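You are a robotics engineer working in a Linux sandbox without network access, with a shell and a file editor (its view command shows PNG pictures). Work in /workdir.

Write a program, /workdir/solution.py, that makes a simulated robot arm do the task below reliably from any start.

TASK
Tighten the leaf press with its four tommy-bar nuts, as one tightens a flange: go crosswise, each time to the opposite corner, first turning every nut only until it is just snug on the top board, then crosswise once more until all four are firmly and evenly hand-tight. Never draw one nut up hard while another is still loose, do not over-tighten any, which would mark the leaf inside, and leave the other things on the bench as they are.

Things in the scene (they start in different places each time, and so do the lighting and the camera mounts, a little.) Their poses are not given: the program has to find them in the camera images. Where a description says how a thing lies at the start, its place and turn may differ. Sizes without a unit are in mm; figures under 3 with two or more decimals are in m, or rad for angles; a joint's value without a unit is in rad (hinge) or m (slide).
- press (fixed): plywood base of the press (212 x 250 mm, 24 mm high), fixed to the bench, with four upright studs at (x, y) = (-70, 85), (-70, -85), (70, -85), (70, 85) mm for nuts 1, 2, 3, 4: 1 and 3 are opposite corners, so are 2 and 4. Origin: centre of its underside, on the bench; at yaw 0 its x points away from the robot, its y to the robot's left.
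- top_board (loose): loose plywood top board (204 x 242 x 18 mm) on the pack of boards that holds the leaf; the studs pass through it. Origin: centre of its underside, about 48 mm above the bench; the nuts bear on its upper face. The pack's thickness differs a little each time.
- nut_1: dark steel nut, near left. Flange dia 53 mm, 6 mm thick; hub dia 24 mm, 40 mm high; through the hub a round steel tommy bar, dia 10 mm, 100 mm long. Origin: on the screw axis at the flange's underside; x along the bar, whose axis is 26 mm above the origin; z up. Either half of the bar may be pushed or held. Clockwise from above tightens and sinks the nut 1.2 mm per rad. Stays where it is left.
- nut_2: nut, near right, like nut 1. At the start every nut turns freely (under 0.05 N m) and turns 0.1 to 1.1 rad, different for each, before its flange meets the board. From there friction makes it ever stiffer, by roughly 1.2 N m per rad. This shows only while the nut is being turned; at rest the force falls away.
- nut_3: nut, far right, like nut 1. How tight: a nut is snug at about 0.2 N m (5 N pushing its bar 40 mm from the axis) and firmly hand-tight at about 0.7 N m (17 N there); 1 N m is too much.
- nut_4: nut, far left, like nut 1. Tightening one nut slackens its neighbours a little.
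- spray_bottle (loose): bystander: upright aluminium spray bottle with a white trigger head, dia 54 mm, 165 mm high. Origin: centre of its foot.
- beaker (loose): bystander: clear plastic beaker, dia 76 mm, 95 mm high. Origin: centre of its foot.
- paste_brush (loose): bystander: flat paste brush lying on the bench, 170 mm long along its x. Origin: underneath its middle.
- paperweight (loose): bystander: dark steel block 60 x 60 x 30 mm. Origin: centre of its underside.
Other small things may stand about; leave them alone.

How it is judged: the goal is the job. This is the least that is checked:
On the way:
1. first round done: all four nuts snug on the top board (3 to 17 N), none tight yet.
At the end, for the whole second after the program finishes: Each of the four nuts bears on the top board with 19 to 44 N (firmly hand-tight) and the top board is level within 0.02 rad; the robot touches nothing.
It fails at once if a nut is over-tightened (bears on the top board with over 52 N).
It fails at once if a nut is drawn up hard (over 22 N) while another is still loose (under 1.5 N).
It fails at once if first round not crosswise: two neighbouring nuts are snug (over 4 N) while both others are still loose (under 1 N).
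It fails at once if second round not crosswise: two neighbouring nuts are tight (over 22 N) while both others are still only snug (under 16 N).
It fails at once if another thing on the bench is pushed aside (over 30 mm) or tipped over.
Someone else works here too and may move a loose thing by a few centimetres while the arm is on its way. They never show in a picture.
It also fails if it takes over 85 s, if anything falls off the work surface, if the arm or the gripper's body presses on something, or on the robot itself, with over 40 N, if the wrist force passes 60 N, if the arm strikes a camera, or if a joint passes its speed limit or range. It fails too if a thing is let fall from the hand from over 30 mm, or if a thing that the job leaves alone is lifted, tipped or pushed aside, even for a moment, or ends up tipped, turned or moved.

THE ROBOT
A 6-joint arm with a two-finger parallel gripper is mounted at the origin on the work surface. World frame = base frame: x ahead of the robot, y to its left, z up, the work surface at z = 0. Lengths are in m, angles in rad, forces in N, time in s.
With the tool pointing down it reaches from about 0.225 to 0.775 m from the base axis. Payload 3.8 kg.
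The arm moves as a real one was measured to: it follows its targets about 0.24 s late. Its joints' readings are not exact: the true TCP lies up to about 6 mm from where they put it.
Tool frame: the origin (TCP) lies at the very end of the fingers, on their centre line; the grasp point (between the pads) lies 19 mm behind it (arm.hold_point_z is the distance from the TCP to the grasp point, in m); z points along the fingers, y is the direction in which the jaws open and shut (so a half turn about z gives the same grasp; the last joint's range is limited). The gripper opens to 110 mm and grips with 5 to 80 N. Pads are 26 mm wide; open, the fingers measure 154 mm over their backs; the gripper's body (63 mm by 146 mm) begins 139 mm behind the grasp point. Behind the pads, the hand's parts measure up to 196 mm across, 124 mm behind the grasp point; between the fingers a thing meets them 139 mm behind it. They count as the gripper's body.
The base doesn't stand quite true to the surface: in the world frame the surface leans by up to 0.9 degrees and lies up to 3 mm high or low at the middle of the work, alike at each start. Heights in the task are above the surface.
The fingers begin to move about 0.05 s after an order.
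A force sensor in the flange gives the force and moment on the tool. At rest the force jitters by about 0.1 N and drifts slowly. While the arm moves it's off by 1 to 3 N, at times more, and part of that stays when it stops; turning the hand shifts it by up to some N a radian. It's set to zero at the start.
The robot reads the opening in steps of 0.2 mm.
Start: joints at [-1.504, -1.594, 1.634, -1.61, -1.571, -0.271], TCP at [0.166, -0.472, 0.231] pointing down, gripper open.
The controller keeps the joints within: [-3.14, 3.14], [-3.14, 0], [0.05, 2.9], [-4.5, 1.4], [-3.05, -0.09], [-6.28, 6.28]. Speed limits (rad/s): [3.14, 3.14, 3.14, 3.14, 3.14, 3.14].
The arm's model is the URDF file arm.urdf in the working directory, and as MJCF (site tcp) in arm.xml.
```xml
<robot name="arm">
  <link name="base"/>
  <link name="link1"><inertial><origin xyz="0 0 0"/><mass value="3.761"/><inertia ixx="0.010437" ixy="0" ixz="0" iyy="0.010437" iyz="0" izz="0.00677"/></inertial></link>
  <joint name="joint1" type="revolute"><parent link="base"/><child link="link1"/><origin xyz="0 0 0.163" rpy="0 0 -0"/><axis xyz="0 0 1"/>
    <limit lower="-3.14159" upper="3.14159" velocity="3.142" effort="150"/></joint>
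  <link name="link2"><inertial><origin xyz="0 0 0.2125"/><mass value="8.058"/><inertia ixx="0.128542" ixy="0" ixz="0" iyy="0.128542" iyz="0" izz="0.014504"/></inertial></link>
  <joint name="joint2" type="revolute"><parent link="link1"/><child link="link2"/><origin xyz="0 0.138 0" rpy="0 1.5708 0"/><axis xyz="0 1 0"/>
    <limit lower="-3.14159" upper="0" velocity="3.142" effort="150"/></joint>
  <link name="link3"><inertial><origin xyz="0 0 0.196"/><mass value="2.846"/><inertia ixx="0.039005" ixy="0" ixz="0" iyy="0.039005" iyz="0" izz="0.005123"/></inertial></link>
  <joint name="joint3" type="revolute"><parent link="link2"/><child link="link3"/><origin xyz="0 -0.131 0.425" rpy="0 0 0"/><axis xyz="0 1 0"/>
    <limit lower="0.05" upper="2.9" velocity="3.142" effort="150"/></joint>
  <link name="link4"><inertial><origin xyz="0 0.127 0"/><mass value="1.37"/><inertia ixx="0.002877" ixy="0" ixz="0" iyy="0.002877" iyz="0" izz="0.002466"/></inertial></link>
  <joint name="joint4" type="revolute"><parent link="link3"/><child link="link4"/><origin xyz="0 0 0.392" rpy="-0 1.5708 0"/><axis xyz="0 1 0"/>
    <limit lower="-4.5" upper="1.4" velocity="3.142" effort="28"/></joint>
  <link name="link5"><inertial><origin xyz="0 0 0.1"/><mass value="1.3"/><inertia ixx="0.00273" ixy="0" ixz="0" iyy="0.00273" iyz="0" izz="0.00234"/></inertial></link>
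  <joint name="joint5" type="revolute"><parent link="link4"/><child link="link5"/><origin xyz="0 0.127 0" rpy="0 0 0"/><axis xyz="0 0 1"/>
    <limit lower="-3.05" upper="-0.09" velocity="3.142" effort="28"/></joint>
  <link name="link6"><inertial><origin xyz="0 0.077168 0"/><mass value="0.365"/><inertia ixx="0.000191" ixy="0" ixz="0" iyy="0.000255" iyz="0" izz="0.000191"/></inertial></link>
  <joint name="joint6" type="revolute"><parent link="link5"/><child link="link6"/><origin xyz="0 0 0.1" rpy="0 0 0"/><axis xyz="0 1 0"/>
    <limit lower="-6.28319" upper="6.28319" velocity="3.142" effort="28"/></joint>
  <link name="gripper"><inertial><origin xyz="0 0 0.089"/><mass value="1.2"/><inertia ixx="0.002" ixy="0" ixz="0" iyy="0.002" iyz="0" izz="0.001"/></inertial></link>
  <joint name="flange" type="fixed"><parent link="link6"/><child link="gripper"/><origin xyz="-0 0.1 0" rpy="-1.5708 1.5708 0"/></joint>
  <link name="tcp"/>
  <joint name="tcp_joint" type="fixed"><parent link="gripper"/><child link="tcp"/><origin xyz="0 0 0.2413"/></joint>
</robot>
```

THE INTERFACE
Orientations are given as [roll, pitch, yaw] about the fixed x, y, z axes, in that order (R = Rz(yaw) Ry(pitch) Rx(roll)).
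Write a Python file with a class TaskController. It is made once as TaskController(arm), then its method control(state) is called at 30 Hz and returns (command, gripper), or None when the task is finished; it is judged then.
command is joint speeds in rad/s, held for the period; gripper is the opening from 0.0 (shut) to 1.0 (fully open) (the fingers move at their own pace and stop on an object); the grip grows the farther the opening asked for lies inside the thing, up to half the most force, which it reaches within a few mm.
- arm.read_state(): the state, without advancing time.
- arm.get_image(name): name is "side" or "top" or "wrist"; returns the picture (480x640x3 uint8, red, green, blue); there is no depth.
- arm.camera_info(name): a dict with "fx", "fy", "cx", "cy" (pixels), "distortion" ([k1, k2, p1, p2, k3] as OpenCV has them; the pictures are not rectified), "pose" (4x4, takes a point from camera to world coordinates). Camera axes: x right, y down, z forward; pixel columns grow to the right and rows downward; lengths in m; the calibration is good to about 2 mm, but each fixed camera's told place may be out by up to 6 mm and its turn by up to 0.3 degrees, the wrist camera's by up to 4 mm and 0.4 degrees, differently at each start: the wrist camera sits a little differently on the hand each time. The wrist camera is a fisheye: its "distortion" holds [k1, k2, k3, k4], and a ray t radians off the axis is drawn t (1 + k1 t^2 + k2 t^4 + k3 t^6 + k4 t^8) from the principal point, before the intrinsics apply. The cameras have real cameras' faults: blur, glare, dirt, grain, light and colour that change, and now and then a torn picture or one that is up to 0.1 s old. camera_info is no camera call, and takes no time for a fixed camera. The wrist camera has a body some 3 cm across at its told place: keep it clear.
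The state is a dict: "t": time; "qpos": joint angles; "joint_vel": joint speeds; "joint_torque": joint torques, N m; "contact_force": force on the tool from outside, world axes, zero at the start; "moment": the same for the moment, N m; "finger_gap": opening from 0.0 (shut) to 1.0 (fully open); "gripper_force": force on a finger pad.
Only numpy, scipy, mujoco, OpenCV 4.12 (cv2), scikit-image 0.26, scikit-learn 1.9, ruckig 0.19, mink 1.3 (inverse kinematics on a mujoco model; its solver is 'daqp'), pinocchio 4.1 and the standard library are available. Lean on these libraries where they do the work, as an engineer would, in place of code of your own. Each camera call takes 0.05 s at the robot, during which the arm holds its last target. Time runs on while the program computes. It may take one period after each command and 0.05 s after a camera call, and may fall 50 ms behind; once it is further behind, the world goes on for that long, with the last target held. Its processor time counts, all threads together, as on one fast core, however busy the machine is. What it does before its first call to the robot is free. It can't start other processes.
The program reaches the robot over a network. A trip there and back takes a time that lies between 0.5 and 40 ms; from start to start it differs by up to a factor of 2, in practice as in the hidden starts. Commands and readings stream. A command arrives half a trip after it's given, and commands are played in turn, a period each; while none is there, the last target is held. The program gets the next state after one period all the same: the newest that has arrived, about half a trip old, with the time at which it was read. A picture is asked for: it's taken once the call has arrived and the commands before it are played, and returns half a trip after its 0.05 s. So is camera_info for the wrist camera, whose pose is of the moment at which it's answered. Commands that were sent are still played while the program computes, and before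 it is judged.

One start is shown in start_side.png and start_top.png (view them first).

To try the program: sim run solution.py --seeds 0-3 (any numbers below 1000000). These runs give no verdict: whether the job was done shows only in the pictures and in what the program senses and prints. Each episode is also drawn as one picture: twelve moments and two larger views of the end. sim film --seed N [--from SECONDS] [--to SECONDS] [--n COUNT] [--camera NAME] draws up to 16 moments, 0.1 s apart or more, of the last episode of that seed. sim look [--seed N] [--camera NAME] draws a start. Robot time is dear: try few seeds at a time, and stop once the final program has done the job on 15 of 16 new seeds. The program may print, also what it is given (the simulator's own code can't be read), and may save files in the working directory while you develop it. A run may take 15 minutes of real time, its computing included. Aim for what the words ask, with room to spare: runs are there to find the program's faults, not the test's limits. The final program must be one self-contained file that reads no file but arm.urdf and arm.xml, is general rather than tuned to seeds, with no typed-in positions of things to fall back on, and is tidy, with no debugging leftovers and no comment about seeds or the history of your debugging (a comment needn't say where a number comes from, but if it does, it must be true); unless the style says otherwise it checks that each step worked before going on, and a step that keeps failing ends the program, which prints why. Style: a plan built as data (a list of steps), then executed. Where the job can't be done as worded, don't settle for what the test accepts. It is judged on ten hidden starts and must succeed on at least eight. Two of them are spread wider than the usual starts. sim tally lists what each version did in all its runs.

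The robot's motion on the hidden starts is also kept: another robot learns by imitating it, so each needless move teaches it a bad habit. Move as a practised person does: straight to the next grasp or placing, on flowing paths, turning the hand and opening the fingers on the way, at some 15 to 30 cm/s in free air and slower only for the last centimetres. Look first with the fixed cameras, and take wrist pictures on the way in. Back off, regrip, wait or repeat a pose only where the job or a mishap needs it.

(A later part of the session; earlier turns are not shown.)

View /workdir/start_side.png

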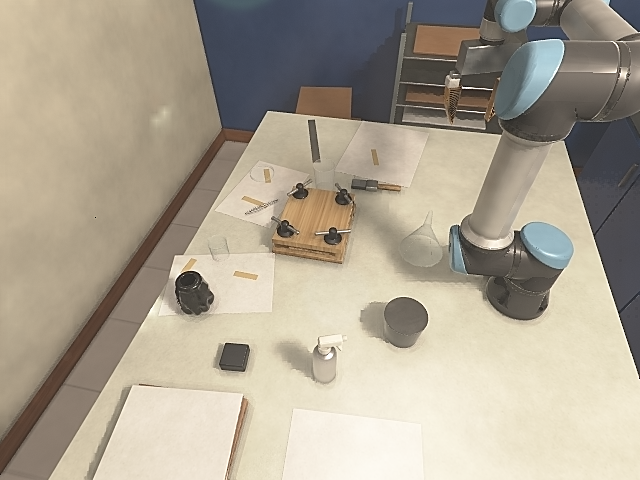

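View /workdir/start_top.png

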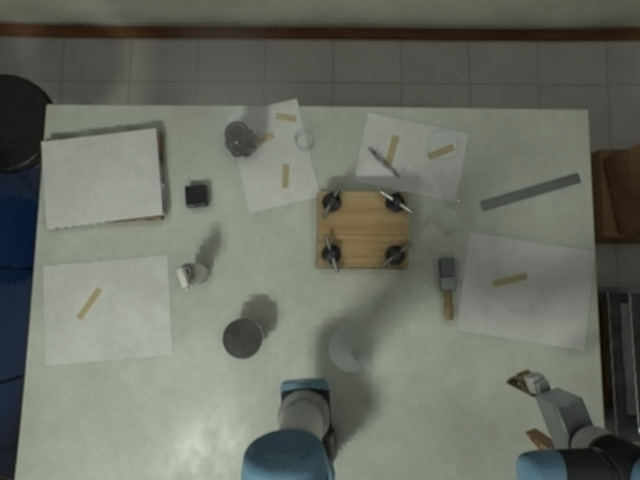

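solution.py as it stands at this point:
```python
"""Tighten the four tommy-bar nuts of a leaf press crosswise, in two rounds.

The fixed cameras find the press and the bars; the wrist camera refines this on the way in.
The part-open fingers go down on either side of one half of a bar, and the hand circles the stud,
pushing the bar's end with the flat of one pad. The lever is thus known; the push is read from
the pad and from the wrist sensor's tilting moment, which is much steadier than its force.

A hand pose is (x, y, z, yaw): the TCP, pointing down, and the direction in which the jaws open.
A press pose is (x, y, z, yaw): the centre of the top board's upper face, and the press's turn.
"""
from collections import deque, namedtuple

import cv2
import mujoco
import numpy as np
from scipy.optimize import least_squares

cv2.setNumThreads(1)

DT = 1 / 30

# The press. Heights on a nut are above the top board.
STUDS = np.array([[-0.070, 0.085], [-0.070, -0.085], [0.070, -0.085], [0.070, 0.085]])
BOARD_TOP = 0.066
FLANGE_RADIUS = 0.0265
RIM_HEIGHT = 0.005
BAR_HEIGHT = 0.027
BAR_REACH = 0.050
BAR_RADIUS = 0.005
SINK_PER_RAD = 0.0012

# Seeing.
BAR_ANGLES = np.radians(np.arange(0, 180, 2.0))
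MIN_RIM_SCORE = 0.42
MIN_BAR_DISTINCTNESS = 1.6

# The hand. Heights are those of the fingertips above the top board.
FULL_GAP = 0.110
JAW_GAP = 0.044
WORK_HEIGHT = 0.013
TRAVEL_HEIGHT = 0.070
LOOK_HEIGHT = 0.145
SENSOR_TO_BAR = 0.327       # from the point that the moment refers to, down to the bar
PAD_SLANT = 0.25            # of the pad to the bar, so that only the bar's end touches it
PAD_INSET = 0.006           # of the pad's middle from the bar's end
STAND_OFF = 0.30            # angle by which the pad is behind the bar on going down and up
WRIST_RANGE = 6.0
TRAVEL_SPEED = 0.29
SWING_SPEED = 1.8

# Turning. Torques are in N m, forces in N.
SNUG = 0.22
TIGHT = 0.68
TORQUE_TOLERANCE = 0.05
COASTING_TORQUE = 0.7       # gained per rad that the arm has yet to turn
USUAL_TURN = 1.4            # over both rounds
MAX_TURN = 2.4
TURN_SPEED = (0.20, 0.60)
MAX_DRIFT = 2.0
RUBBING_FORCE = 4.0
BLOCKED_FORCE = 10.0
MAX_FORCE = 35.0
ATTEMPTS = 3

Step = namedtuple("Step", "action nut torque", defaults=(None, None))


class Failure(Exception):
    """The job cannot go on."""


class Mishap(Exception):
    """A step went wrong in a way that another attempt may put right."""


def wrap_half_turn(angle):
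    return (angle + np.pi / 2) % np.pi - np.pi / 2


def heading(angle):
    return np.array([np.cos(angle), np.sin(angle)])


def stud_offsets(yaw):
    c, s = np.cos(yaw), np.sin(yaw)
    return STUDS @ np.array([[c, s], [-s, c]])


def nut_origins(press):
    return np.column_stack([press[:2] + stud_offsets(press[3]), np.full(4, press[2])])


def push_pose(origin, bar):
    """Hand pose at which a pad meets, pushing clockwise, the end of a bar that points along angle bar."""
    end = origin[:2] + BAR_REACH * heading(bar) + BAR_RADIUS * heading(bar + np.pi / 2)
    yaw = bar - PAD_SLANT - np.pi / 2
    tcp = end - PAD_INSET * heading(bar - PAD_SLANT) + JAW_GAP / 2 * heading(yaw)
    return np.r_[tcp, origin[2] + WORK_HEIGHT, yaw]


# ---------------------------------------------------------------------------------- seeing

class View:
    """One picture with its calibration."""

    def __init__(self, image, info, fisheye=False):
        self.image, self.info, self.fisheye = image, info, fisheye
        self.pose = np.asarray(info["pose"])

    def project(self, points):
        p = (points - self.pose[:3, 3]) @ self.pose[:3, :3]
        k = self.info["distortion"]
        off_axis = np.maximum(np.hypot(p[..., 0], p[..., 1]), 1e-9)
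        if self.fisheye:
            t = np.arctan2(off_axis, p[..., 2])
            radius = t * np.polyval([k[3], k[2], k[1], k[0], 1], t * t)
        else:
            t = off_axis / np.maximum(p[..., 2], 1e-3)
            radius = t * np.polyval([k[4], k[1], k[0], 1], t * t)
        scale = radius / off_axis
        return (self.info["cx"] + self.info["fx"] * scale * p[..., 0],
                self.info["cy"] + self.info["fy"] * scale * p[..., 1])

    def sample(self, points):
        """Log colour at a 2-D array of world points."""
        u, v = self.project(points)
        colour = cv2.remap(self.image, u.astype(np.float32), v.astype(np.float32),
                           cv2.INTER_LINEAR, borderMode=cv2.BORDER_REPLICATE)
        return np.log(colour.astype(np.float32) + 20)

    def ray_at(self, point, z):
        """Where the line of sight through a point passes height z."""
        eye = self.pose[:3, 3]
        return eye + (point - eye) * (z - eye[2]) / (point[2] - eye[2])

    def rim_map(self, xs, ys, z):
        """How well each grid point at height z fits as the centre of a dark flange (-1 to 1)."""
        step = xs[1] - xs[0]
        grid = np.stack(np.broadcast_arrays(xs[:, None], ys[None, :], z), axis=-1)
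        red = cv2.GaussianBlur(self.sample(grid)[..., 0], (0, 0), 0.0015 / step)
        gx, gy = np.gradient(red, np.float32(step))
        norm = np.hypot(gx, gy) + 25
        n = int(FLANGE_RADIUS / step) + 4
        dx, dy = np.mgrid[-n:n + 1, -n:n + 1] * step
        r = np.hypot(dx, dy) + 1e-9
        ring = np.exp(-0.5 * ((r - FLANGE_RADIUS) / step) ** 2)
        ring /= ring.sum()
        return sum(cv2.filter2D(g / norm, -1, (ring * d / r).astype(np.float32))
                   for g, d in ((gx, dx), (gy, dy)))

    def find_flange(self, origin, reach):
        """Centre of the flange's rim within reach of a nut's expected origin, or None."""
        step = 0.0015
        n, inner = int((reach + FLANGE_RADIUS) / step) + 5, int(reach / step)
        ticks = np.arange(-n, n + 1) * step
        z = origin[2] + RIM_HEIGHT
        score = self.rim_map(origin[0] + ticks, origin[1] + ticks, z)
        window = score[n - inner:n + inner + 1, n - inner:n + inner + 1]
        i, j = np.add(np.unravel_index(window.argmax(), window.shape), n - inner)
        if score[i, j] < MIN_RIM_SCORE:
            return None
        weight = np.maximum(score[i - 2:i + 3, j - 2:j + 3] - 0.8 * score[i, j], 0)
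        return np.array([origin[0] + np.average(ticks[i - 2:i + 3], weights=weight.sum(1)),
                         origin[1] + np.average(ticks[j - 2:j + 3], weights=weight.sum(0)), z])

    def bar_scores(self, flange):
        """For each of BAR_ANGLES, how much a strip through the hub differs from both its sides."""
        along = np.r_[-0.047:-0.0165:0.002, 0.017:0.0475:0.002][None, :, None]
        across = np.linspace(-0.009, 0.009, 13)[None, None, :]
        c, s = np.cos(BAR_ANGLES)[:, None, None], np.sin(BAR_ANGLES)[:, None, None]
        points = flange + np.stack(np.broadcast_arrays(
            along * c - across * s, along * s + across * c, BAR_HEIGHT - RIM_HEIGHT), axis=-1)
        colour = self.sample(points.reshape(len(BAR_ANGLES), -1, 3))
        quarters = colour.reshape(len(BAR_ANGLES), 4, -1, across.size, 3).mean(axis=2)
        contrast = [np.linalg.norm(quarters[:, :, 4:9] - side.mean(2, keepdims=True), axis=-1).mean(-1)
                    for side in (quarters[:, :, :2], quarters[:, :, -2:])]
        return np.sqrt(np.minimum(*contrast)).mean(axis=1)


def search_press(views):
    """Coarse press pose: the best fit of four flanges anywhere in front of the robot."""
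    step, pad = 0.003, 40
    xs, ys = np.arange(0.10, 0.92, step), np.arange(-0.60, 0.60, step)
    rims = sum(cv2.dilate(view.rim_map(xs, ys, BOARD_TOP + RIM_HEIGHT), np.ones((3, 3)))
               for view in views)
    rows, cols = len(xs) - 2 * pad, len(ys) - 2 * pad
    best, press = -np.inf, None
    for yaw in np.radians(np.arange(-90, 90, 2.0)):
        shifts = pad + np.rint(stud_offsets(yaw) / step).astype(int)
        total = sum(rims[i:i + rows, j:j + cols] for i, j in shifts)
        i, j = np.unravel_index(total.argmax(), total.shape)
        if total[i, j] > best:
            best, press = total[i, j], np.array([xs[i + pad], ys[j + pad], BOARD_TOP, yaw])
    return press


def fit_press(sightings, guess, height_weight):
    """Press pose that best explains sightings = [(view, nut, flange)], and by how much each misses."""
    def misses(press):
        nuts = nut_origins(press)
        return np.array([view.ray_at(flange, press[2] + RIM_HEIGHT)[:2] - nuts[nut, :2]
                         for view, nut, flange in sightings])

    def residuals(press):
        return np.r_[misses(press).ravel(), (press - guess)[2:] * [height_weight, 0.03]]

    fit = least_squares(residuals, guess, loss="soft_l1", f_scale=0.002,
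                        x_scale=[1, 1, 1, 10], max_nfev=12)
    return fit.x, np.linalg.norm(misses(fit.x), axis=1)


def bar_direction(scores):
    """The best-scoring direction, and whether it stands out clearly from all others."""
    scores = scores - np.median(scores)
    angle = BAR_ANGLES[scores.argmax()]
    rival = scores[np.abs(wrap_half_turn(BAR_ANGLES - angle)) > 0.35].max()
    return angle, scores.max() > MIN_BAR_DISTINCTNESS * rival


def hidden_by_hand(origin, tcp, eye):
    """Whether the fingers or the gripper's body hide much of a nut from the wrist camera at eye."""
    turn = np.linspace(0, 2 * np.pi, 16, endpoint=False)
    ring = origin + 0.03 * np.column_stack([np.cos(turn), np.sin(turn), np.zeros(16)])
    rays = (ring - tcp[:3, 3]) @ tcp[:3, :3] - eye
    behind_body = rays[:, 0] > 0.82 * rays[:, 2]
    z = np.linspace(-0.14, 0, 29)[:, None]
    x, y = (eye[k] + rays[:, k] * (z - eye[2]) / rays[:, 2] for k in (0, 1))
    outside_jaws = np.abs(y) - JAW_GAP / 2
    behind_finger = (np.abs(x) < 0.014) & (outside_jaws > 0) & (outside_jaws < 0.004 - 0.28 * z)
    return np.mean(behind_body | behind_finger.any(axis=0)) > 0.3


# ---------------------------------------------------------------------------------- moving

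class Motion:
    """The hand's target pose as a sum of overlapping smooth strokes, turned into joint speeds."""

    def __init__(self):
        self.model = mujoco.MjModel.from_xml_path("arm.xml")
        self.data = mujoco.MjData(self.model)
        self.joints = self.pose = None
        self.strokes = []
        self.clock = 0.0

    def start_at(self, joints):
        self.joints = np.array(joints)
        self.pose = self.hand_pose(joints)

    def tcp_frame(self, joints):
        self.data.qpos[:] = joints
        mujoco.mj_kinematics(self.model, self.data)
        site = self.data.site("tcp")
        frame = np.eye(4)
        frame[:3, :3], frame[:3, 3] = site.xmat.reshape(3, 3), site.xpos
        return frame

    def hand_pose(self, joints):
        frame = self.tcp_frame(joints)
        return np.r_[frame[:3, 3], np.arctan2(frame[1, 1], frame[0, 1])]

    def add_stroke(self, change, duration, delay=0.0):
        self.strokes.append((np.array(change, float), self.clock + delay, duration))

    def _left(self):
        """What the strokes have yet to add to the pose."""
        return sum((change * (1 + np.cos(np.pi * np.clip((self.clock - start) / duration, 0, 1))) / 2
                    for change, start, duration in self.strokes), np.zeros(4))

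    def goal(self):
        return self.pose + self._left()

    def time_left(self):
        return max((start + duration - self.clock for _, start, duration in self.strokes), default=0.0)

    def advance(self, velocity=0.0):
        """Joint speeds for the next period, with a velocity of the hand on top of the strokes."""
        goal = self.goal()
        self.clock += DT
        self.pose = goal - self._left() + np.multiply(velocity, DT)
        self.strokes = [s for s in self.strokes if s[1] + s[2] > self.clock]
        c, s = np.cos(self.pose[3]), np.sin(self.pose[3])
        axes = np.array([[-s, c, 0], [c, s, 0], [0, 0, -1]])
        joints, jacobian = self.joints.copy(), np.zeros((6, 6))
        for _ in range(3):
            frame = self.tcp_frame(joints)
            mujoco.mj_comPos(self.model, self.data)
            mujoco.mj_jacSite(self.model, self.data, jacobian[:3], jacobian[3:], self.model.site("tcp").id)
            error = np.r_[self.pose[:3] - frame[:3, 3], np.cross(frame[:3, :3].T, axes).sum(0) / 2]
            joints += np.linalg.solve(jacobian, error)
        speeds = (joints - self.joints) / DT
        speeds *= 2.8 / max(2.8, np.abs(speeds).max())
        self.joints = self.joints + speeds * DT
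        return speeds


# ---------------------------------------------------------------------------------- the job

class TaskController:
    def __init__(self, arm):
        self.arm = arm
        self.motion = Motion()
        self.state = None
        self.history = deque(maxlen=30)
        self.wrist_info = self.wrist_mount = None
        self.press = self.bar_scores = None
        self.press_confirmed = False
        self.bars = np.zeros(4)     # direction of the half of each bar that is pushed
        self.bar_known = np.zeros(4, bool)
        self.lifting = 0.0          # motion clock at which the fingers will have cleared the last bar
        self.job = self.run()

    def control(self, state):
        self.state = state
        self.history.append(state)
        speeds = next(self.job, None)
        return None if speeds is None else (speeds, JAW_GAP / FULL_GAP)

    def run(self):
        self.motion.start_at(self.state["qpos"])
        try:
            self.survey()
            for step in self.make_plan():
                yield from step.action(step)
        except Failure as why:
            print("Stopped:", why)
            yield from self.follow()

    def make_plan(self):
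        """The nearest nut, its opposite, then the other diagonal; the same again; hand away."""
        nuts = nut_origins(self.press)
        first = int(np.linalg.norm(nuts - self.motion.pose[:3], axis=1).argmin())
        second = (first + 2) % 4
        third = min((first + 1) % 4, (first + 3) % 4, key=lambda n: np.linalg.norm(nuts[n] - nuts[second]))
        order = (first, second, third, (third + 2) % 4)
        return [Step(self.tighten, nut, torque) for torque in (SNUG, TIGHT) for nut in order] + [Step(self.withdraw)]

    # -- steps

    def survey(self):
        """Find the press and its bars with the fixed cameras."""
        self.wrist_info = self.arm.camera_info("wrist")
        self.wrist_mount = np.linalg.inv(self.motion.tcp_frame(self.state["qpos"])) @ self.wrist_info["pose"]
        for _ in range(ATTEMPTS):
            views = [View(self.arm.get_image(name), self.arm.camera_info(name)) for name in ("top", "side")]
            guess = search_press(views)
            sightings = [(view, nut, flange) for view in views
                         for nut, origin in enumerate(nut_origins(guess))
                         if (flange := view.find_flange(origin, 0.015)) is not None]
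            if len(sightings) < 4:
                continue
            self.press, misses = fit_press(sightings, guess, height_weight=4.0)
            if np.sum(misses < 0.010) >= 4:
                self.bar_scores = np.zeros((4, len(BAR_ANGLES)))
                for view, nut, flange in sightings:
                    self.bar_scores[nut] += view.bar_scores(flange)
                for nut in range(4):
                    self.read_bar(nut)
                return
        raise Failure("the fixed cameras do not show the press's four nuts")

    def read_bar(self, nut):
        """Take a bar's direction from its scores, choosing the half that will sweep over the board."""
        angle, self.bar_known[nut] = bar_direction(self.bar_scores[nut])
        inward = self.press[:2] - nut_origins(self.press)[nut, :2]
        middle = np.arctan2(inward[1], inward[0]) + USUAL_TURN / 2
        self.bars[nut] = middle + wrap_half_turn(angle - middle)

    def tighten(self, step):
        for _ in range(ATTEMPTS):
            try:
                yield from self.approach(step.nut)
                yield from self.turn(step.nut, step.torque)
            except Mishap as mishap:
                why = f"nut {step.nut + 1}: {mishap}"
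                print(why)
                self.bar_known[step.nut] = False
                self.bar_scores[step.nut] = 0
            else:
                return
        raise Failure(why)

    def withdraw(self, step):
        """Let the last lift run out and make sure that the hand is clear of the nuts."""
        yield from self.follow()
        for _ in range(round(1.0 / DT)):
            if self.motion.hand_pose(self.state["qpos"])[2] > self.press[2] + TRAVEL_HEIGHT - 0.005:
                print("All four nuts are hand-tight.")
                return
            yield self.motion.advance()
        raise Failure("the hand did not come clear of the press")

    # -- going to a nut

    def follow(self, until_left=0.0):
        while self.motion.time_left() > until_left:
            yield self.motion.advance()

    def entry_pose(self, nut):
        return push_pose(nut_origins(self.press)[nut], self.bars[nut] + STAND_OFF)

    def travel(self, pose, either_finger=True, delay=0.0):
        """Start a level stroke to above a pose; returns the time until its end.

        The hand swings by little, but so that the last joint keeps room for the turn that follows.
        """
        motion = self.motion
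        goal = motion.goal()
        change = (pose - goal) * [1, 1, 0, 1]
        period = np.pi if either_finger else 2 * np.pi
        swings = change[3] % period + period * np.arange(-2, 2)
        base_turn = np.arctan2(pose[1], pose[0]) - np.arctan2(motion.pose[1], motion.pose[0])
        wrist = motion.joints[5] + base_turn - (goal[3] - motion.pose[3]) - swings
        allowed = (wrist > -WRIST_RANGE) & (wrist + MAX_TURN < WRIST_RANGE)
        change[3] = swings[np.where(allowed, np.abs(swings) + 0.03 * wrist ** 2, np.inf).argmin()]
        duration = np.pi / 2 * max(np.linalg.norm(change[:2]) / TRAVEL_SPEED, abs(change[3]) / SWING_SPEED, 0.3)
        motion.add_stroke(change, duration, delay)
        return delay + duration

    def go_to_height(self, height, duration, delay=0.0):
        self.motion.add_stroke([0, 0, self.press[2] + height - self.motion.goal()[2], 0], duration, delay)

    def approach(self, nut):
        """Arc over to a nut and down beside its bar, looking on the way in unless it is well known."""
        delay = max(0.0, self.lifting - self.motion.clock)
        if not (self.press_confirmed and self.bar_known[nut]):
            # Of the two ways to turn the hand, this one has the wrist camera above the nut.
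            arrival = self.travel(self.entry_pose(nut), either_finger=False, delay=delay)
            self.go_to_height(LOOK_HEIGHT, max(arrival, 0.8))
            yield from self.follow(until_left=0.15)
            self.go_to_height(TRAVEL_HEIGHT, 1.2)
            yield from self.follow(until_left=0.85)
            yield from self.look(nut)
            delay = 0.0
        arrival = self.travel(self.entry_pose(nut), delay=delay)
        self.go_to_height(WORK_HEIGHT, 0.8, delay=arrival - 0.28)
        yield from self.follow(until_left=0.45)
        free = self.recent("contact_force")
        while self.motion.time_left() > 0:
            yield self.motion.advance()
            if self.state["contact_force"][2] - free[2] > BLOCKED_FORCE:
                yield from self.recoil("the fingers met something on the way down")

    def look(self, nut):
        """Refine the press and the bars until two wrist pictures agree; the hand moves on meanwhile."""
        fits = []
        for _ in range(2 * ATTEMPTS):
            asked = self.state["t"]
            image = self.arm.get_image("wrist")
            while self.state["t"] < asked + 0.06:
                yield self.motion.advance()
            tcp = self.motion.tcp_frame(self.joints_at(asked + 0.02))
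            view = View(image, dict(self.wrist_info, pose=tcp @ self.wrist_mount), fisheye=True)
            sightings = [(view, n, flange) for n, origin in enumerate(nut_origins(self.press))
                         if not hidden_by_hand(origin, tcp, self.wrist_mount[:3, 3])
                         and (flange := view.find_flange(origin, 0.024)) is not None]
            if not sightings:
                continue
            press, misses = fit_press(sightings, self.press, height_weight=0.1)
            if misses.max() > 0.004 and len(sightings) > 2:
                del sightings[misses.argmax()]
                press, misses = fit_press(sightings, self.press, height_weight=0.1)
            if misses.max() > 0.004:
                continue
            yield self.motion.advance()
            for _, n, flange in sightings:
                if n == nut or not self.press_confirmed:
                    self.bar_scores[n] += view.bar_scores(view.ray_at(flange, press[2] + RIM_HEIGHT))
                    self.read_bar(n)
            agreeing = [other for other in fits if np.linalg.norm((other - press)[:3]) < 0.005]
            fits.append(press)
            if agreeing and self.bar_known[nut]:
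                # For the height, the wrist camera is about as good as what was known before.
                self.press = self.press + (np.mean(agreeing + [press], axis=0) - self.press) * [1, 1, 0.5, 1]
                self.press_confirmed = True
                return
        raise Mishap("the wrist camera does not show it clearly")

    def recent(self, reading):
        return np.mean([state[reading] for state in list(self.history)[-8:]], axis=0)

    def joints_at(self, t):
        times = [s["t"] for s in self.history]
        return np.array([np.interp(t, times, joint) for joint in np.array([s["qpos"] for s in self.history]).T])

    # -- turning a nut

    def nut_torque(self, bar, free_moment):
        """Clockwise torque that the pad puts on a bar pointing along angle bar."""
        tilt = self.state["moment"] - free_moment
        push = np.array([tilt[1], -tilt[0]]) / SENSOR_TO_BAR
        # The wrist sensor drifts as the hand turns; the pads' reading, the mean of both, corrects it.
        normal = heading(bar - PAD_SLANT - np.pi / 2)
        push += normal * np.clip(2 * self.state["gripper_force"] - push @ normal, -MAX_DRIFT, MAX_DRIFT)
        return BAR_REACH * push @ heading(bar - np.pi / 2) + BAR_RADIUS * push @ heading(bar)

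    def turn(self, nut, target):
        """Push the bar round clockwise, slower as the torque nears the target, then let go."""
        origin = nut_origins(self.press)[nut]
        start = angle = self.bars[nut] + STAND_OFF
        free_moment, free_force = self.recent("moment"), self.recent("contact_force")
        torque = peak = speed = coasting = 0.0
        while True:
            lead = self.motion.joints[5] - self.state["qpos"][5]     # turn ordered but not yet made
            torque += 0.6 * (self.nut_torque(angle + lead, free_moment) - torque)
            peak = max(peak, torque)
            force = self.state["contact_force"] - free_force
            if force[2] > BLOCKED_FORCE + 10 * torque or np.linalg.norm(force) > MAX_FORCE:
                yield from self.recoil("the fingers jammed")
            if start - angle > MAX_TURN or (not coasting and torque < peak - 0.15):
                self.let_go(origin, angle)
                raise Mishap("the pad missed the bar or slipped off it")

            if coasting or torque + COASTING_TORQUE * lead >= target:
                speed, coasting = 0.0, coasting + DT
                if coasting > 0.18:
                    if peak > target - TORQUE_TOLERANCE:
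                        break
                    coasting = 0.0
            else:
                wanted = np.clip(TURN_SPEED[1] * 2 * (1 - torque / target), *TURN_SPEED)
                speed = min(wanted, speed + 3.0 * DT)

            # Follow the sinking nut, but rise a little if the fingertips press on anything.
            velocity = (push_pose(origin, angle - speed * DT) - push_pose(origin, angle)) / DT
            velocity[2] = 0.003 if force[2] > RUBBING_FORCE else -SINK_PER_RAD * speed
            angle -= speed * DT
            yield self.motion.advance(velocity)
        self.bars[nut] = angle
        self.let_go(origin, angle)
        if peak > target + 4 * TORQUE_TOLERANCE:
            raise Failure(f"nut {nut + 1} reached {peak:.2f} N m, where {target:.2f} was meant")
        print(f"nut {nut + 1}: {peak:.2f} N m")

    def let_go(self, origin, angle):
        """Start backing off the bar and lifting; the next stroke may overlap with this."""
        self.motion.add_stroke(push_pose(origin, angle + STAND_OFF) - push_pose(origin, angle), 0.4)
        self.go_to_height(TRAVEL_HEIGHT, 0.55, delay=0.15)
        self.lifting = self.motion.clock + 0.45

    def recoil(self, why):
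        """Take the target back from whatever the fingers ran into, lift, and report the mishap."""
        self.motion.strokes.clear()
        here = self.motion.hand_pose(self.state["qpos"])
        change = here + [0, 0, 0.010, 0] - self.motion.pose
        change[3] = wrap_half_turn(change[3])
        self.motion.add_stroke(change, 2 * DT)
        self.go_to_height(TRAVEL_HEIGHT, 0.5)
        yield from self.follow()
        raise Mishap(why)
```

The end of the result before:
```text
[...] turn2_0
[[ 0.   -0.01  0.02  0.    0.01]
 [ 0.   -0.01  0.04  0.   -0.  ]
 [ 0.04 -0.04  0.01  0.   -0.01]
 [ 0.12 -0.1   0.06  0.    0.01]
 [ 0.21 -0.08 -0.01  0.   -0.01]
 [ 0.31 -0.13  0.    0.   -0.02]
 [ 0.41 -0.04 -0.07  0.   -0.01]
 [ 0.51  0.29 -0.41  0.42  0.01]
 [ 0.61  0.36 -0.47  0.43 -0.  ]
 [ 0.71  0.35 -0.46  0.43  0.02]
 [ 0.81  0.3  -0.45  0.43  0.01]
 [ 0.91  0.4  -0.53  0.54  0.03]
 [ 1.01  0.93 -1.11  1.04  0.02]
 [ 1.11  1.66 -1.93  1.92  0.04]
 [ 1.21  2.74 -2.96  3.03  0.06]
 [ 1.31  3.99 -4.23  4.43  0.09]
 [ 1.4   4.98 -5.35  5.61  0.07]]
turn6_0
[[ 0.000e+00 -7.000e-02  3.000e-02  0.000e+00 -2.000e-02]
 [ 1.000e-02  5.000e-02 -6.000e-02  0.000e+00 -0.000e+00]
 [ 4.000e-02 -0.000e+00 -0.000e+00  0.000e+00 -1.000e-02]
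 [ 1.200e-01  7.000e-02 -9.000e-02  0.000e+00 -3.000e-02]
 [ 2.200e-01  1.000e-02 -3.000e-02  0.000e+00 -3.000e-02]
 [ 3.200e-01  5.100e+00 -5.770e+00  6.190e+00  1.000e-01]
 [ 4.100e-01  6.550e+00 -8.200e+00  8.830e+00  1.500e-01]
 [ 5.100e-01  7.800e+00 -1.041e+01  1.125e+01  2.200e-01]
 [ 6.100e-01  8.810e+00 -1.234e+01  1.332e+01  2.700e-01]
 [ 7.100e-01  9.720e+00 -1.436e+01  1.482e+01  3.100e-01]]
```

```bash
cd /workdir; python - <<'E'
s=open('solution.py').read()
def rep(a,b):
    global s
    assert s.count(a)==1,a
    s=s.replace(a,b)
i=s.index('    def nut_torque');j=s.index('    def turn(self')
s=s[:i]+'''    def pad_push(self, bar, free_moment):
        """Force on a bar that points along angle bar: square to the pad, and outwards along it."""
        tilt = self.state["moment"] - free_moment
        push = np.array([tilt[1], -tilt[0]]) / SENSOR_TO_BAR
        square, along = push @ heading(bar - PAD_SLANT - np.pi / 2), push @ heading(bar - PAD_SLANT)
        # The wrist sensor drifts as the hand turns; the pads' reading, the mean of both, corrects it.
        return np.clip(2 * self.state["gripper_force"], square - MAX_DRIFT, square + MAX_DRIFT), along

'''+s[j:]
rep('''            torque += 0.6 * (self.nut_torque(angle + lead, free_moment) - torque)
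''','''            square, along = self.pad_push(angle + lead, free_moment)
            torque += 0.6 * (PAD_LEVERS @ (square, along) - torque)
''')
rep('''            if start - angle > MAX_TURN or (not coasting and torque < peak - 0.15):
''','''            slipped = abs(along) > square + MAX_DRIFT or (not coasting and torque < peak - 0.15)
            if slipped or start - angle > MAX_TURN:
''')
rep('''STAND_OFF =''','''PAD_LEVERS = np.array([[np.cos(PAD_SLANT), -np.sin(PAD_SLANT)],     # of forces square to the pad
                       [np.sin(PAD_SLANT), np.cos(PAD_SLANT)]]      # and along it
                      ) @ [BAR_REACH, BAR_RADIUS]
STAND_OFF =''')
open('solution.py','w').write(s)
E
sed -n '1,75p;235,520p' solution.py; sim run solution.py --seeds 100-103
```

```text
"""Tighten the four tommy-bar nuts of a leaf press crosswise, in two rounds.

The fixed cameras find the press and the bars; the wrist camera refines this on the way in.
The part-open fingers go down on either side of one half of a bar, and the hand circles the stud,
pushing the bar's end with the flat of one pad. The lever is thus known; the push is read from
the pad and from the wrist sensor's tilting moment, which is much steadier than its force.

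A hand pose is (x, y, z, yaw): the TCP, pointing down, and the direction in which the jaws open.
A press pose is (x, y, z, yaw): the centre of the top board's upper face, and the press's turn.
"""
from collections import deque, namedtuple

import cv2
import mujoco
import numpy as np
from scipy.optimize import least_squares

cv2.setNumThreads(1)

DT = 1 / 30

# The press. Heights on a nut are above the top board.
STUDS = np.array([[-0.070, 0.085], [-0.070, -0.085], [0.070, -0.085], [0.070, 0.085]])
BOARD_TOP = 0.066
FLANGE_RADIUS = 0.0265
RIM_HEIGHT = 0.005
BAR_HEIGHT = 0.027
BAR_REACH = 0.050
BAR_RADIUS = 0.005
SINK_PER_RAD = 0.0012

# Seeing.
BAR_ANGLES = np.radians(np.arange(0, 180, 2.0))
MIN_RIM_SCORE = 0.42
MIN_BAR_DISTINCTNESS = 1.6

# The hand. Heights are those of the fingertips above the top board.
FULL_GAP = 0.110
JAW_GAP = 0.044
WORK_HEIGHT = 0.013
TRAVEL_HEIGHT = 0.070
LOOK_HEIGHT = 0.145
SENSOR_TO_BAR = 0.327       # from the point that the moment refers to, down to the bar
PAD_SLANT = 0.25            # of the pad to the bar, so that only the bar's end touches it
PAD_INSET = 0.006           # of the pad's middle from the bar's end
PAD_LEVERS = np.array([[np.cos(PAD_SLANT), -np.sin(PAD_SLANT)],     # of forces square to the pad
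                       [np.sin(PAD_SLANT), np.cos(PAD_SLANT)]]      # and along it
                      ) @ [BAR_REACH, BAR_RADIUS]
STAND_OFF = 0.30            # angle by which the pad is behind the bar on going down and up
WRIST_RANGE = 6.0
TRAVEL_SPEED = 0.29
SWING_SPEED = 1.8

# Turning. Torques are in N m, forces in N.
SNUG = 0.22
TIGHT = 0.68
TORQUE_TOLERANCE = 0.05
COASTING_TORQUE = 0.7       # gained per rad that the arm has yet to turn
USUAL_TURN = 1.4            # over both rounds
MAX_TURN = 2.4
TURN_SPEED = (0.20, 0.60)
MAX_DRIFT = 2.0
RUBBING_FORCE = 4.0
BLOCKED_FORCE = 10.0
MAX_FORCE = 35.0
ATTEMPTS = 3

Step = namedtuple("Step", "action nut torque", defaults=(None, None))


class Failure(Exception):
    """The job cannot go on."""


class Mishap(Exception):

# ---------------------------------------------------------------------------------- moving

class Motion:
    """The hand's target pose as a sum of overlapping smooth strokes, turned into joint speeds."""

    def __init__(self):
        self.model = mujoco.MjModel.from_xml_path("arm.xml")
        self.data = mujoco.MjData(self.model)
        self.joints = self.pose = None
        self.strokes = []
        self.clock = 0.0

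    def start_at(self, joints):
        self.joints = np.array(joints)
        self.pose = self.hand_pose(joints)

    def tcp_frame(self, joints):
        self.data.qpos[:] = joints
        mujoco.mj_kinematics(self.model, self.data)
        site = self.data.site("tcp")
        frame = np.eye(4)
        frame[:3, :3], frame[:3, 3] = site.xmat.reshape(3, 3), site.xpos
        return frame

    def hand_pose(self, joints):
        frame = self.tcp_frame(joints)
        return np.r_[frame[:3, 3], np.arctan2(frame[1, 1], frame[0, 1])]

    def add_stroke(self, change, duration, delay=0.0):
        self.strokes.append((np.array(change, float), self.clock + delay, duration))

    def _left(self):
        """What the strokes have yet to add to the pose."""
        return sum((change * (1 + np.cos(np.pi * np.clip((self.clock - start) / duration, 0, 1))) / 2
                    for change, start, duration in self.strokes), np.zeros(4))

    def goal(self):
        return self.pose + self._left()

    def time_left(self):
        return max((start + duration - self.clock for _, start, duration in self.strokes), default=0.0)

    def advance(self, velocity=0.0):
        """Joint speeds for the next period, with a velocity of the hand on top of the strokes."""
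        goal = self.goal()
        self.clock += DT
        self.pose = goal - self._left() + np.multiply(velocity, DT)
        self.strokes = [s for s in self.strokes if s[1] + s[2] > self.clock]
        c, s = np.cos(self.pose[3]), np.sin(self.pose[3])
        axes = np.array([[-s, c, 0], [c, s, 0], [0, 0, -1]])
        joints, jacobian = self.joints.copy(), np.zeros((6, 6))
        for _ in range(3):
            frame = self.tcp_frame(joints)
            mujoco.mj_comPos(self.model, self.data)
            mujoco.mj_jacSite(self.model, self.data, jacobian[:3], jacobian[3:], self.model.site("tcp").id)
            error = np.r_[self.pose[:3] - frame[:3, 3], np.cross(frame[:3, :3].T, axes).sum(0) / 2]
            joints += np.linalg.solve(jacobian, error)
        speeds = (joints - self.joints) / DT
        speeds *= 2.8 / max(2.8, np.abs(speeds).max())
        self.joints = self.joints + speeds * DT
        return speeds


# ---------------------------------------------------------------------------------- the job

class TaskController:
    def __init__(self, arm):
        self.arm = arm
        self.motion = Motion()
        self.state = None
        self.history = deque(maxlen=30)
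        self.wrist_info = self.wrist_mount = None
        self.press = self.bar_scores = None
        self.press_confirmed = False
        self.bars = np.zeros(4)     # direction of the half of each bar that is pushed
        self.bar_known = np.zeros(4, bool)
        self.lifting = 0.0          # motion clock at which the fingers will have cleared the last bar
        self.job = self.run()

    def control(self, state):
        self.state = state
        self.history.append(state)
        speeds = next(self.job, None)
        return None if speeds is None else (speeds, JAW_GAP / FULL_GAP)

    def run(self):
        self.motion.start_at(self.state["qpos"])
        try:
            self.survey()
            for step in self.make_plan():
                yield from step.action(step)
        except Failure as why:
            print("Stopped:", why)
            yield from self.follow()

    def make_plan(self):
        """The nearest nut, its opposite, then the other diagonal; the same again; hand away."""
        nuts = nut_origins(self.press)
        first = int(np.linalg.norm(nuts - self.motion.pose[:3], axis=1).argmin())
        second = (first + 2) % 4
        third = min((first + 1) % 4, (first + 3) % 4, key=lambda n: np.linalg.norm(nuts[n] - nuts[second]))
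        order = (first, second, third, (third + 2) % 4)
        return [Step(self.tighten, nut, torque) for torque in (SNUG, TIGHT) for nut in order] + [Step(self.withdraw)]

    # -- steps

    def survey(self):
        """Find the press and its bars with the fixed cameras."""
        self.wrist_info = self.arm.camera_info("wrist")
        self.wrist_mount = np.linalg.inv(self.motion.tcp_frame(self.state["qpos"])) @ self.wrist_info["pose"]
        for _ in range(ATTEMPTS):
            views = [View(self.arm.get_image(name), self.arm.camera_info(name)) for name in ("top", "side")]
            guess = search_press(views)
            sightings = [(view, nut, flange) for view in views
                         for nut, origin in enumerate(nut_origins(guess))
                         if (flange := view.find_flange(origin, 0.015)) is not None]
            if len(sightings) < 4:
                continue
            self.press, misses = fit_press(sightings, guess, height_weight=4.0)
            if np.sum(misses < 0.010) >= 4:
                self.bar_scores = np.zeros((4, len(BAR_ANGLES)))
                for view, nut, flange in sightings:
                    self.bar_scores[nut] += view.bar_scores(flange)
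                for nut in range(4):
                    self.read_bar(nut)
                return
        raise Failure("the fixed cameras do not show the press's four nuts")

    def read_bar(self, nut):
        """Take a bar's direction from its scores, choosing the half that will sweep over the board."""
        angle, self.bar_known[nut] = bar_direction(self.bar_scores[nut])
        inward = self.press[:2] - nut_origins(self.press)[nut, :2]
        middle = np.arctan2(inward[1], inward[0]) + USUAL_TURN / 2
        self.bars[nut] = middle + wrap_half_turn(angle - middle)

    def tighten(self, step):
        for _ in range(ATTEMPTS):
            try:
                yield from self.approach(step.nut)
                yield from self.turn(step.nut, step.torque)
            except Mishap as mishap:
                why = f"nut {step.nut + 1}: {mishap}"
                print(why)
                self.bar_known[step.nut] = False
                self.bar_scores[step.nut] = 0
            else:
                return
        raise Failure(why)

    def withdraw(self, step):
        """Let the last lift run out and make sure that the hand is clear of the nuts."""
        yield from self.follow()
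        for _ in range(round(1.0 / DT)):
            if self.motion.hand_pose(self.state["qpos"])[2] > self.press[2] + TRAVEL_HEIGHT - 0.005:
                print("All four nuts are hand-tight.")
                return
            yield self.motion.advance()
        raise Failure("the hand did not come clear of the press")

    # -- going to a nut

    def follow(self, until_left=0.0):
        while self.motion.time_left() > until_left:
            yield self.motion.advance()

    def entry_pose(self, nut):
        return push_pose(nut_origins(self.press)[nut], self.bars[nut] + STAND_OFF)

    def travel(self, pose, either_finger=True, delay=0.0):
        """Start a level stroke to above a pose; returns the time until its end.

        The hand swings by little, but so that the last joint keeps room for the turn that follows.
        """
        motion = self.motion
        goal = motion.goal()
        change = (pose - goal) * [1, 1, 0, 1]
        period = np.pi if either_finger else 2 * np.pi
        swings = change[3] % period + period * np.arange(-2, 2)
        base_turn = np.arctan2(pose[1], pose[0]) - np.arctan2(motion.pose[1], motion.pose[0])
        wrist = motion.joints[5] + base_turn - (goal[3] - motion.pose[3]) - swings
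        allowed = (wrist > -WRIST_RANGE) & (wrist + MAX_TURN < WRIST_RANGE)
        change[3] = swings[np.where(allowed, np.abs(swings) + 0.03 * wrist ** 2, np.inf).argmin()]
        duration = np.pi / 2 * max(np.linalg.norm(change[:2]) / TRAVEL_SPEED, abs(change[3]) / SWING_SPEED, 0.3)
        motion.add_stroke(change, duration, delay)
        return delay + duration

    def go_to_height(self, height, duration, delay=0.0):
        self.motion.add_stroke([0, 0, self.press[2] + height - self.motion.goal()[2], 0], duration, delay)

    def approach(self, nut):
        """Arc over to a nut and down beside its bar, looking on the way in unless it is well known."""
        delay = max(0.0, self.lifting - self.motion.clock)
        if not (self.press_confirmed and self.bar_known[nut]):
            # Of the two ways to turn the hand, this one has the wrist camera above the nut.
            arrival = self.travel(self.entry_pose(nut), either_finger=False, delay=delay)
            self.go_to_height(LOOK_HEIGHT, max(arrival, 0.8))
            yield from self.follow(until_left=0.15)
            self.go_to_height(TRAVEL_HEIGHT, 1.2)
            yield from self.follow(until_left=0.85)
            yield from self.look(nut)
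            delay = 0.0
        arrival = self.travel(self.entry_pose(nut), delay=delay)
        self.go_to_height(WORK_HEIGHT, 0.8, delay=arrival - 0.28)
        yield from self.follow(until_left=0.45)
        free = self.recent("contact_force")
        while self.motion.time_left() > 0:
            yield self.motion.advance()
            if self.state["contact_force"][2] - free[2] > BLOCKED_FORCE:
                yield from self.recoil("the fingers met something on the way down")

    def look(self, nut):
        """Refine the press and the bars until two wrist pictures agree; the hand moves on meanwhile."""
        fits = []
        for _ in range(2 * ATTEMPTS):
            asked = self.state["t"]
            image = self.arm.get_image("wrist")
            while self.state["t"] < asked + 0.06:
                yield self.motion.advance()
            tcp = self.motion.tcp_frame(self.joints_at(asked + 0.02))
            view = View(image, dict(self.wrist_info, pose=tcp @ self.wrist_mount), fisheye=True)
            sightings = [(view, n, flange) for n, origin in enumerate(nut_origins(self.press))
                         if not hidden_by_hand(origin, tcp, self.wrist_mount[:3, 3])
                         and (flange := view.find_flange(origin, 0.024)) is not None]
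            if not sightings:
                continue
            press, misses = fit_press(sightings, self.press, height_weight=0.1)
            if misses.max() > 0.004 and len(sightings) > 2:
                del sightings[misses.argmax()]
                press, misses = fit_press(sightings, self.press, height_weight=0.1)
            if misses.max() > 0.004:
                continue
            yield self.motion.advance()
            for _, n, flange in sightings:
                if n == nut or not self.press_confirmed:
                    self.bar_scores[n] += view.bar_scores(view.ray_at(flange, press[2] + RIM_HEIGHT))
                    self.read_bar(n)
            agreeing = [other for other in fits if np.linalg.norm((other - press)[:3]) < 0.005]
            fits.append(press)
            if agreeing and self.bar_known[nut]:
                # For the height, the wrist camera is about as good as what was known before.
                self.press = self.press + (np.mean(agreeing + [press], axis=0) - self.press) * [1, 1, 0.5, 1]
                self.press_confirmed = True
                return
        raise Mishap("the wrist camera does not show it clearly")

    def recent(self, reading):
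        return np.mean([state[reading] for state in list(self.history)[-8:]], axis=0)

    def joints_at(self, t):
        times = [s["t"] for s in self.history]
        return np.array([np.interp(t, times, joint) for joint in np.array([s["qpos"] for s in self.history]).T])

    # -- turning a nut

    def pad_push(self, bar, free_moment):
        """Force on a bar that points along angle bar: square to the pad, and outwards along it."""
        tilt = self.state["moment"] - free_moment
        push = np.array([tilt[1], -tilt[0]]) / SENSOR_TO_BAR
        square, along = push @ heading(bar - PAD_SLANT - np.pi / 2), push @ heading(bar - PAD_SLANT)
        # The wrist sensor drifts as the hand turns; the pads' reading, the mean of both, corrects it.
        return np.clip(2 * self.state["gripper_force"], square - MAX_DRIFT, square + MAX_DRIFT), along

    def turn(self, nut, target):
        """Push the bar round clockwise, slower as the torque nears the target, then let go."""
        origin = nut_origins(self.press)[nut]
        start = angle = self.bars[nut] + STAND_OFF
        free_moment, free_force = self.recent("moment"), self.recent("contact_force")
        torque = peak = speed = coasting = 0.0
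        while True:
            lead = self.motion.joints[5] - self.state["qpos"][5]     # turn ordered but not yet made
            square, along = self.pad_push(angle + lead, free_moment)
            torque += 0.6 * (PAD_LEVERS @ (square, along) - torque)
            peak = max(peak, torque)
            force = self.state["contact_force"] - free_force
            if force[2] > BLOCKED_FORCE + 10 * torque or np.linalg.norm(force) > MAX_FORCE:
                yield from self.recoil("the fingers jammed")
            slipped = abs(along) > square + MAX_DRIFT or (not coasting and torque < peak - 0.15)
            if slipped or start - angle > MAX_TURN:
                self.let_go(origin, angle)
                raise Mishap("the pad missed the bar or slipped off it")

            if coasting or torque + COASTING_TORQUE * lead >= target:
                speed, coasting = 0.0, coasting + DT
                if coasting > 0.18:
                    if peak > target - TORQUE_TOLERANCE:
seed 100: ran (38.39 s, 0.13 s of it while the program computed)
  peaks (forces smoothed over 0.04 s; joint_speed as a share of its limit): {'wrist_N': 14.25, 'joint_speed': 0.67}
  printed:
    nut 2: 0.20 N m
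    nut 4: 0.19 N m
    nut 1: 0.20 N m
    nut 3: 0.18 N m
    nut 2: 0.67 N m
    nut 4: 0.67 N m
    nut 1: 0.67 N m
    nut 3: 0.67 N m
    All four nuts are hand-tight.
seed 101: ran (36.5 s, 0.12 s of it while the program computed)
  peaks (forces smoothed over 0.04 s; joint_speed as a share of its limit): {'wrist_N': 13.83, 'joint_speed': 0.63}
  printed:
    nut 2: 0.19 N m
    nut 4: 0.19 N m
    nut 1: 0.21 N m
    nut 3: 0.19 N m
    nut 2: 0.67 N m
    nut 4: 0.67 N m
    nut 1: 0.68 N m
    nut 3: 0.68 N m
    All four nuts are hand-tight.
seed 102: ran (36.11 s, 0.12 s of it while the program computed)
  peaks (forces smoothed over 0.04 s; joint_speed as a share of its limit): {'wrist_N': 15.65, 'joint_speed': 0.67}
  printed:
    nut 2: 0.21 N m
    nut 4: 0.18 N m
    nut 1: 0.19 N m
    nut 3: 0.20 N m
    nut 2: 0.69 N m
    nut 4: 0.67 N m
    nut 1: 0.67 N m
    nut 3: 0.70 N m
    All four nuts are hand-tight.
seed 103: ran (39.31 s, 0.12 s of it while the program computed)
  peaks (forces smoothed over 0.04 s; joint_speed as a share of its limit): {'wrist_N': 14.65, 'joint_speed': 0.63}
  printed:
    nut 2: 0.21 N m
    nut 4: 0.19 N m
    nut 1: 0.21 N m
    nut 3: 0.19 N m
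    nut 2: 0.68 N m
    nut 4: 0.68 N m
    nut 1: 0.67 N m
    nut 3: 0.68 N m
    All four nuts are hand-tight.
seed 100 drawn, picture: /workdir/pics/film_29_100.png
seed 101 drawn, picture: /workdir/pics/film_29_101.png
seed 102 drawn, picture: /workdir/pics/film_29_102.png
seed 103 drawn, picture: /workdir/pics/film_29_103.png
4 run
```

View /workdir/pics/film_29_103.png

```bash
cd /workdir; for r in 104-109 110-115; do sim run solution.py --seeds $r; done > dev/final.txt; grep -v drawn dev/final.txt | sed 's/peaks (.*limit)://; s/ N m$//; s/  */ /g' | tr '\n' ' ' | sed 's/seed /\nseed /g'
```

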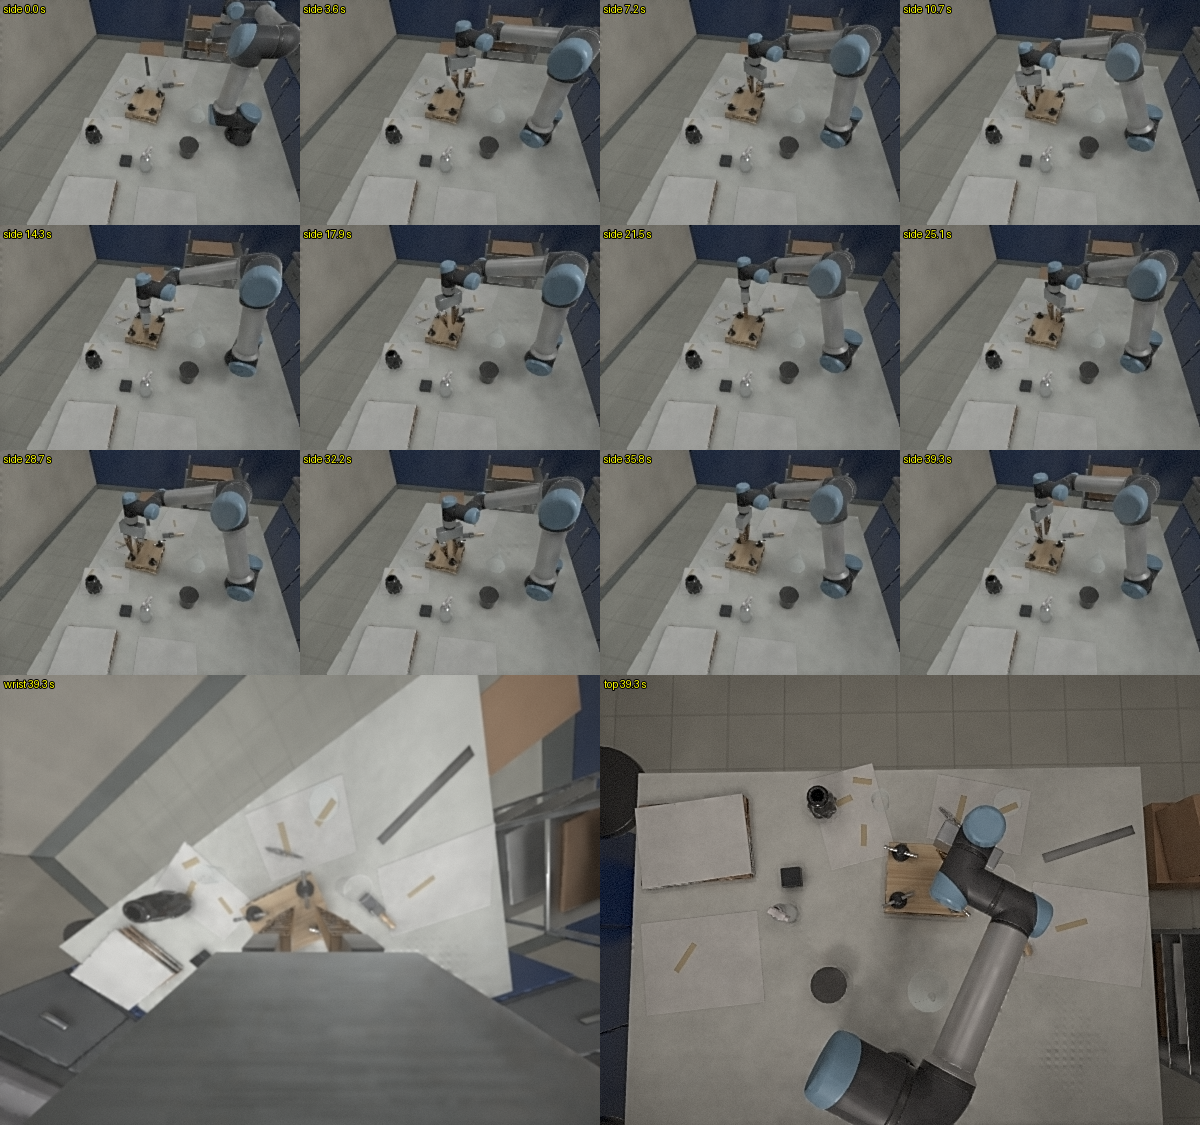

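```text

seed 104: ran (37.04 s, 0.12 s of it while the program computed)  {'wrist_N': 14.17, 'joint_speed': 0.66}  printed:  nut 2: 0.21  nut 4: 0.20  nut 1: 0.21  nut 3: 0.19  nut 2: 0.67  nut 4: 0.67  nut 1: 0.68  nut 3: 0.67  All four nuts are hand-tight. 
seed 105: ran (37.52 s, 0.13 s of it while the program computed)  {'wrist_N': 15.21, 'joint_speed': 0.64}  printed:  nut 2: 0.22  nut 4: 0.19  nut 1: 0.20  nut 3: 0.19  nut 2: 0.69  nut 4: 0.66  nut 1: 0.66  nut 3: 0.68  All four nuts are hand-tight. 
seed 106: ran (40.39 s, 0.18 s of it while the program computed)  {'wrist_N': 14.48, 'joint_speed': 0.67}  printed:  nut 2: 0.21  nut 4: 0.20  nut 1: 0.21  nut 3: 0.18  nut 2: 0.68  nut 4: 0.68  nut 1: 0.68  nut 3: 0.67  All four nuts are hand-tight. 
seed 107: ran (37.83 s, 0.12 s of it while the program computed)  {'wrist_N': 14.24, 'joint_speed': 0.58}  printed:  nut 2: 0.21  nut 4: 0.19  nut 1: 0.20  nut 3: 0.21  nut 2: 0.66  nut 4: 0.68  nut 1: 0.67  nut 3: 0.69  All four nuts are hand-tight. 
seed 108: ran (38.35 s, 0.14 s of it while the program computed)  {'wrist_N': 14.35, 'joint_speed': 0.64}  printed:  nut 2: 0.20  nut 4: 0.19  nut 1: 0.19  nut 3: 0.19  nut 2: 0.67  nut 4: 0.68  nut 1: 0.68  nut 3: 0.68  All four nuts are hand-tight. 
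seed 109: ran (39.57 s, 0.12 s of it while the program computed)  {'wrist_N': 19.06, 'joint_speed': 0.64}  printed:  nut 2: 0.23  nut 4: 0.18  nut 1: 0.19  nut 3: 0.22  nut 2: 0.67  nut 4: 0.66  nut 1: 0.67  nut 3: 0.70  All four nuts are hand-tight. 6 run 
seed 110: ran (1.89 s, 0.26 s of it while the program computed)  {'wrist_N': 0.02, 'joint_speed': 0.0}  printed:  Stopped: the fixed cameras do not show the press's four nuts 
seed 111: ran (35.83 s, 0.11 s of it while the program computed)  {'wrist_N': 14.86, 'joint_speed': 0.64}  printed:  nut 2: 0.20  nut 4: 0.19  nut 1: 0.21  nut 3: 0.19  nut 2: 0.68  nut 4: 0.68  nut 1: 0.67  nut 3: 0.67  All four nuts are hand-tight. 
seed 112: ran (36.14 s, 0.12 s of it while the program computed)  {'wrist_N': 14.99, 'joint_speed': 0.66}  printed:  nut 2: 0.21  nut 4: 0.19  nut 1: 0.20  nut 3: 0.20  nut 2: 0.68  nut 4: 0.67  nut 1: 0.68  nut 3: 0.69  All four nuts are hand-tight. 
seed 113: ran (37.79 s, 0.15 s of it while the program computed)  {'wrist_N': 18.01, 'joint_speed': 0.62}  printed:  nut 2: 0.21  nut 4: 0.20  nut 1: 0.19  nut 3: 0.20  nut 2: 0.68  nut 4: 0.69  nut 1: 0.67  nut 3: 0.70  All four nuts are hand-tight. 
seed 114: ran (37.7 s, 0.12 s of it while the program computed)  {'wrist_N': 14.57, 'joint_speed': 0.6}  printed:  nut 2: 0.21  nut 4: 0.20  nut 1: 0.20  nut 3: 0.20  nut 2: 0.68  nut 4: 0.68  nut 1: 0.67  nut 3: 0.68  All four nuts are hand-tight. 
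seed 115: ran (38.22 s, 0.1 s of it while the program computed)  {'wrist_N': 16.24, 'joint_speed': 0.63}  printed:  nut 2: 0.22  nut 4: 0.20  nut 1: 0.19  nut 3: 0.21  nut 2: 0.67  nut 4: 0.68  nut 1: 0.68  nut 3: 0.69  All four nuts are hand-tight. 6 run
```

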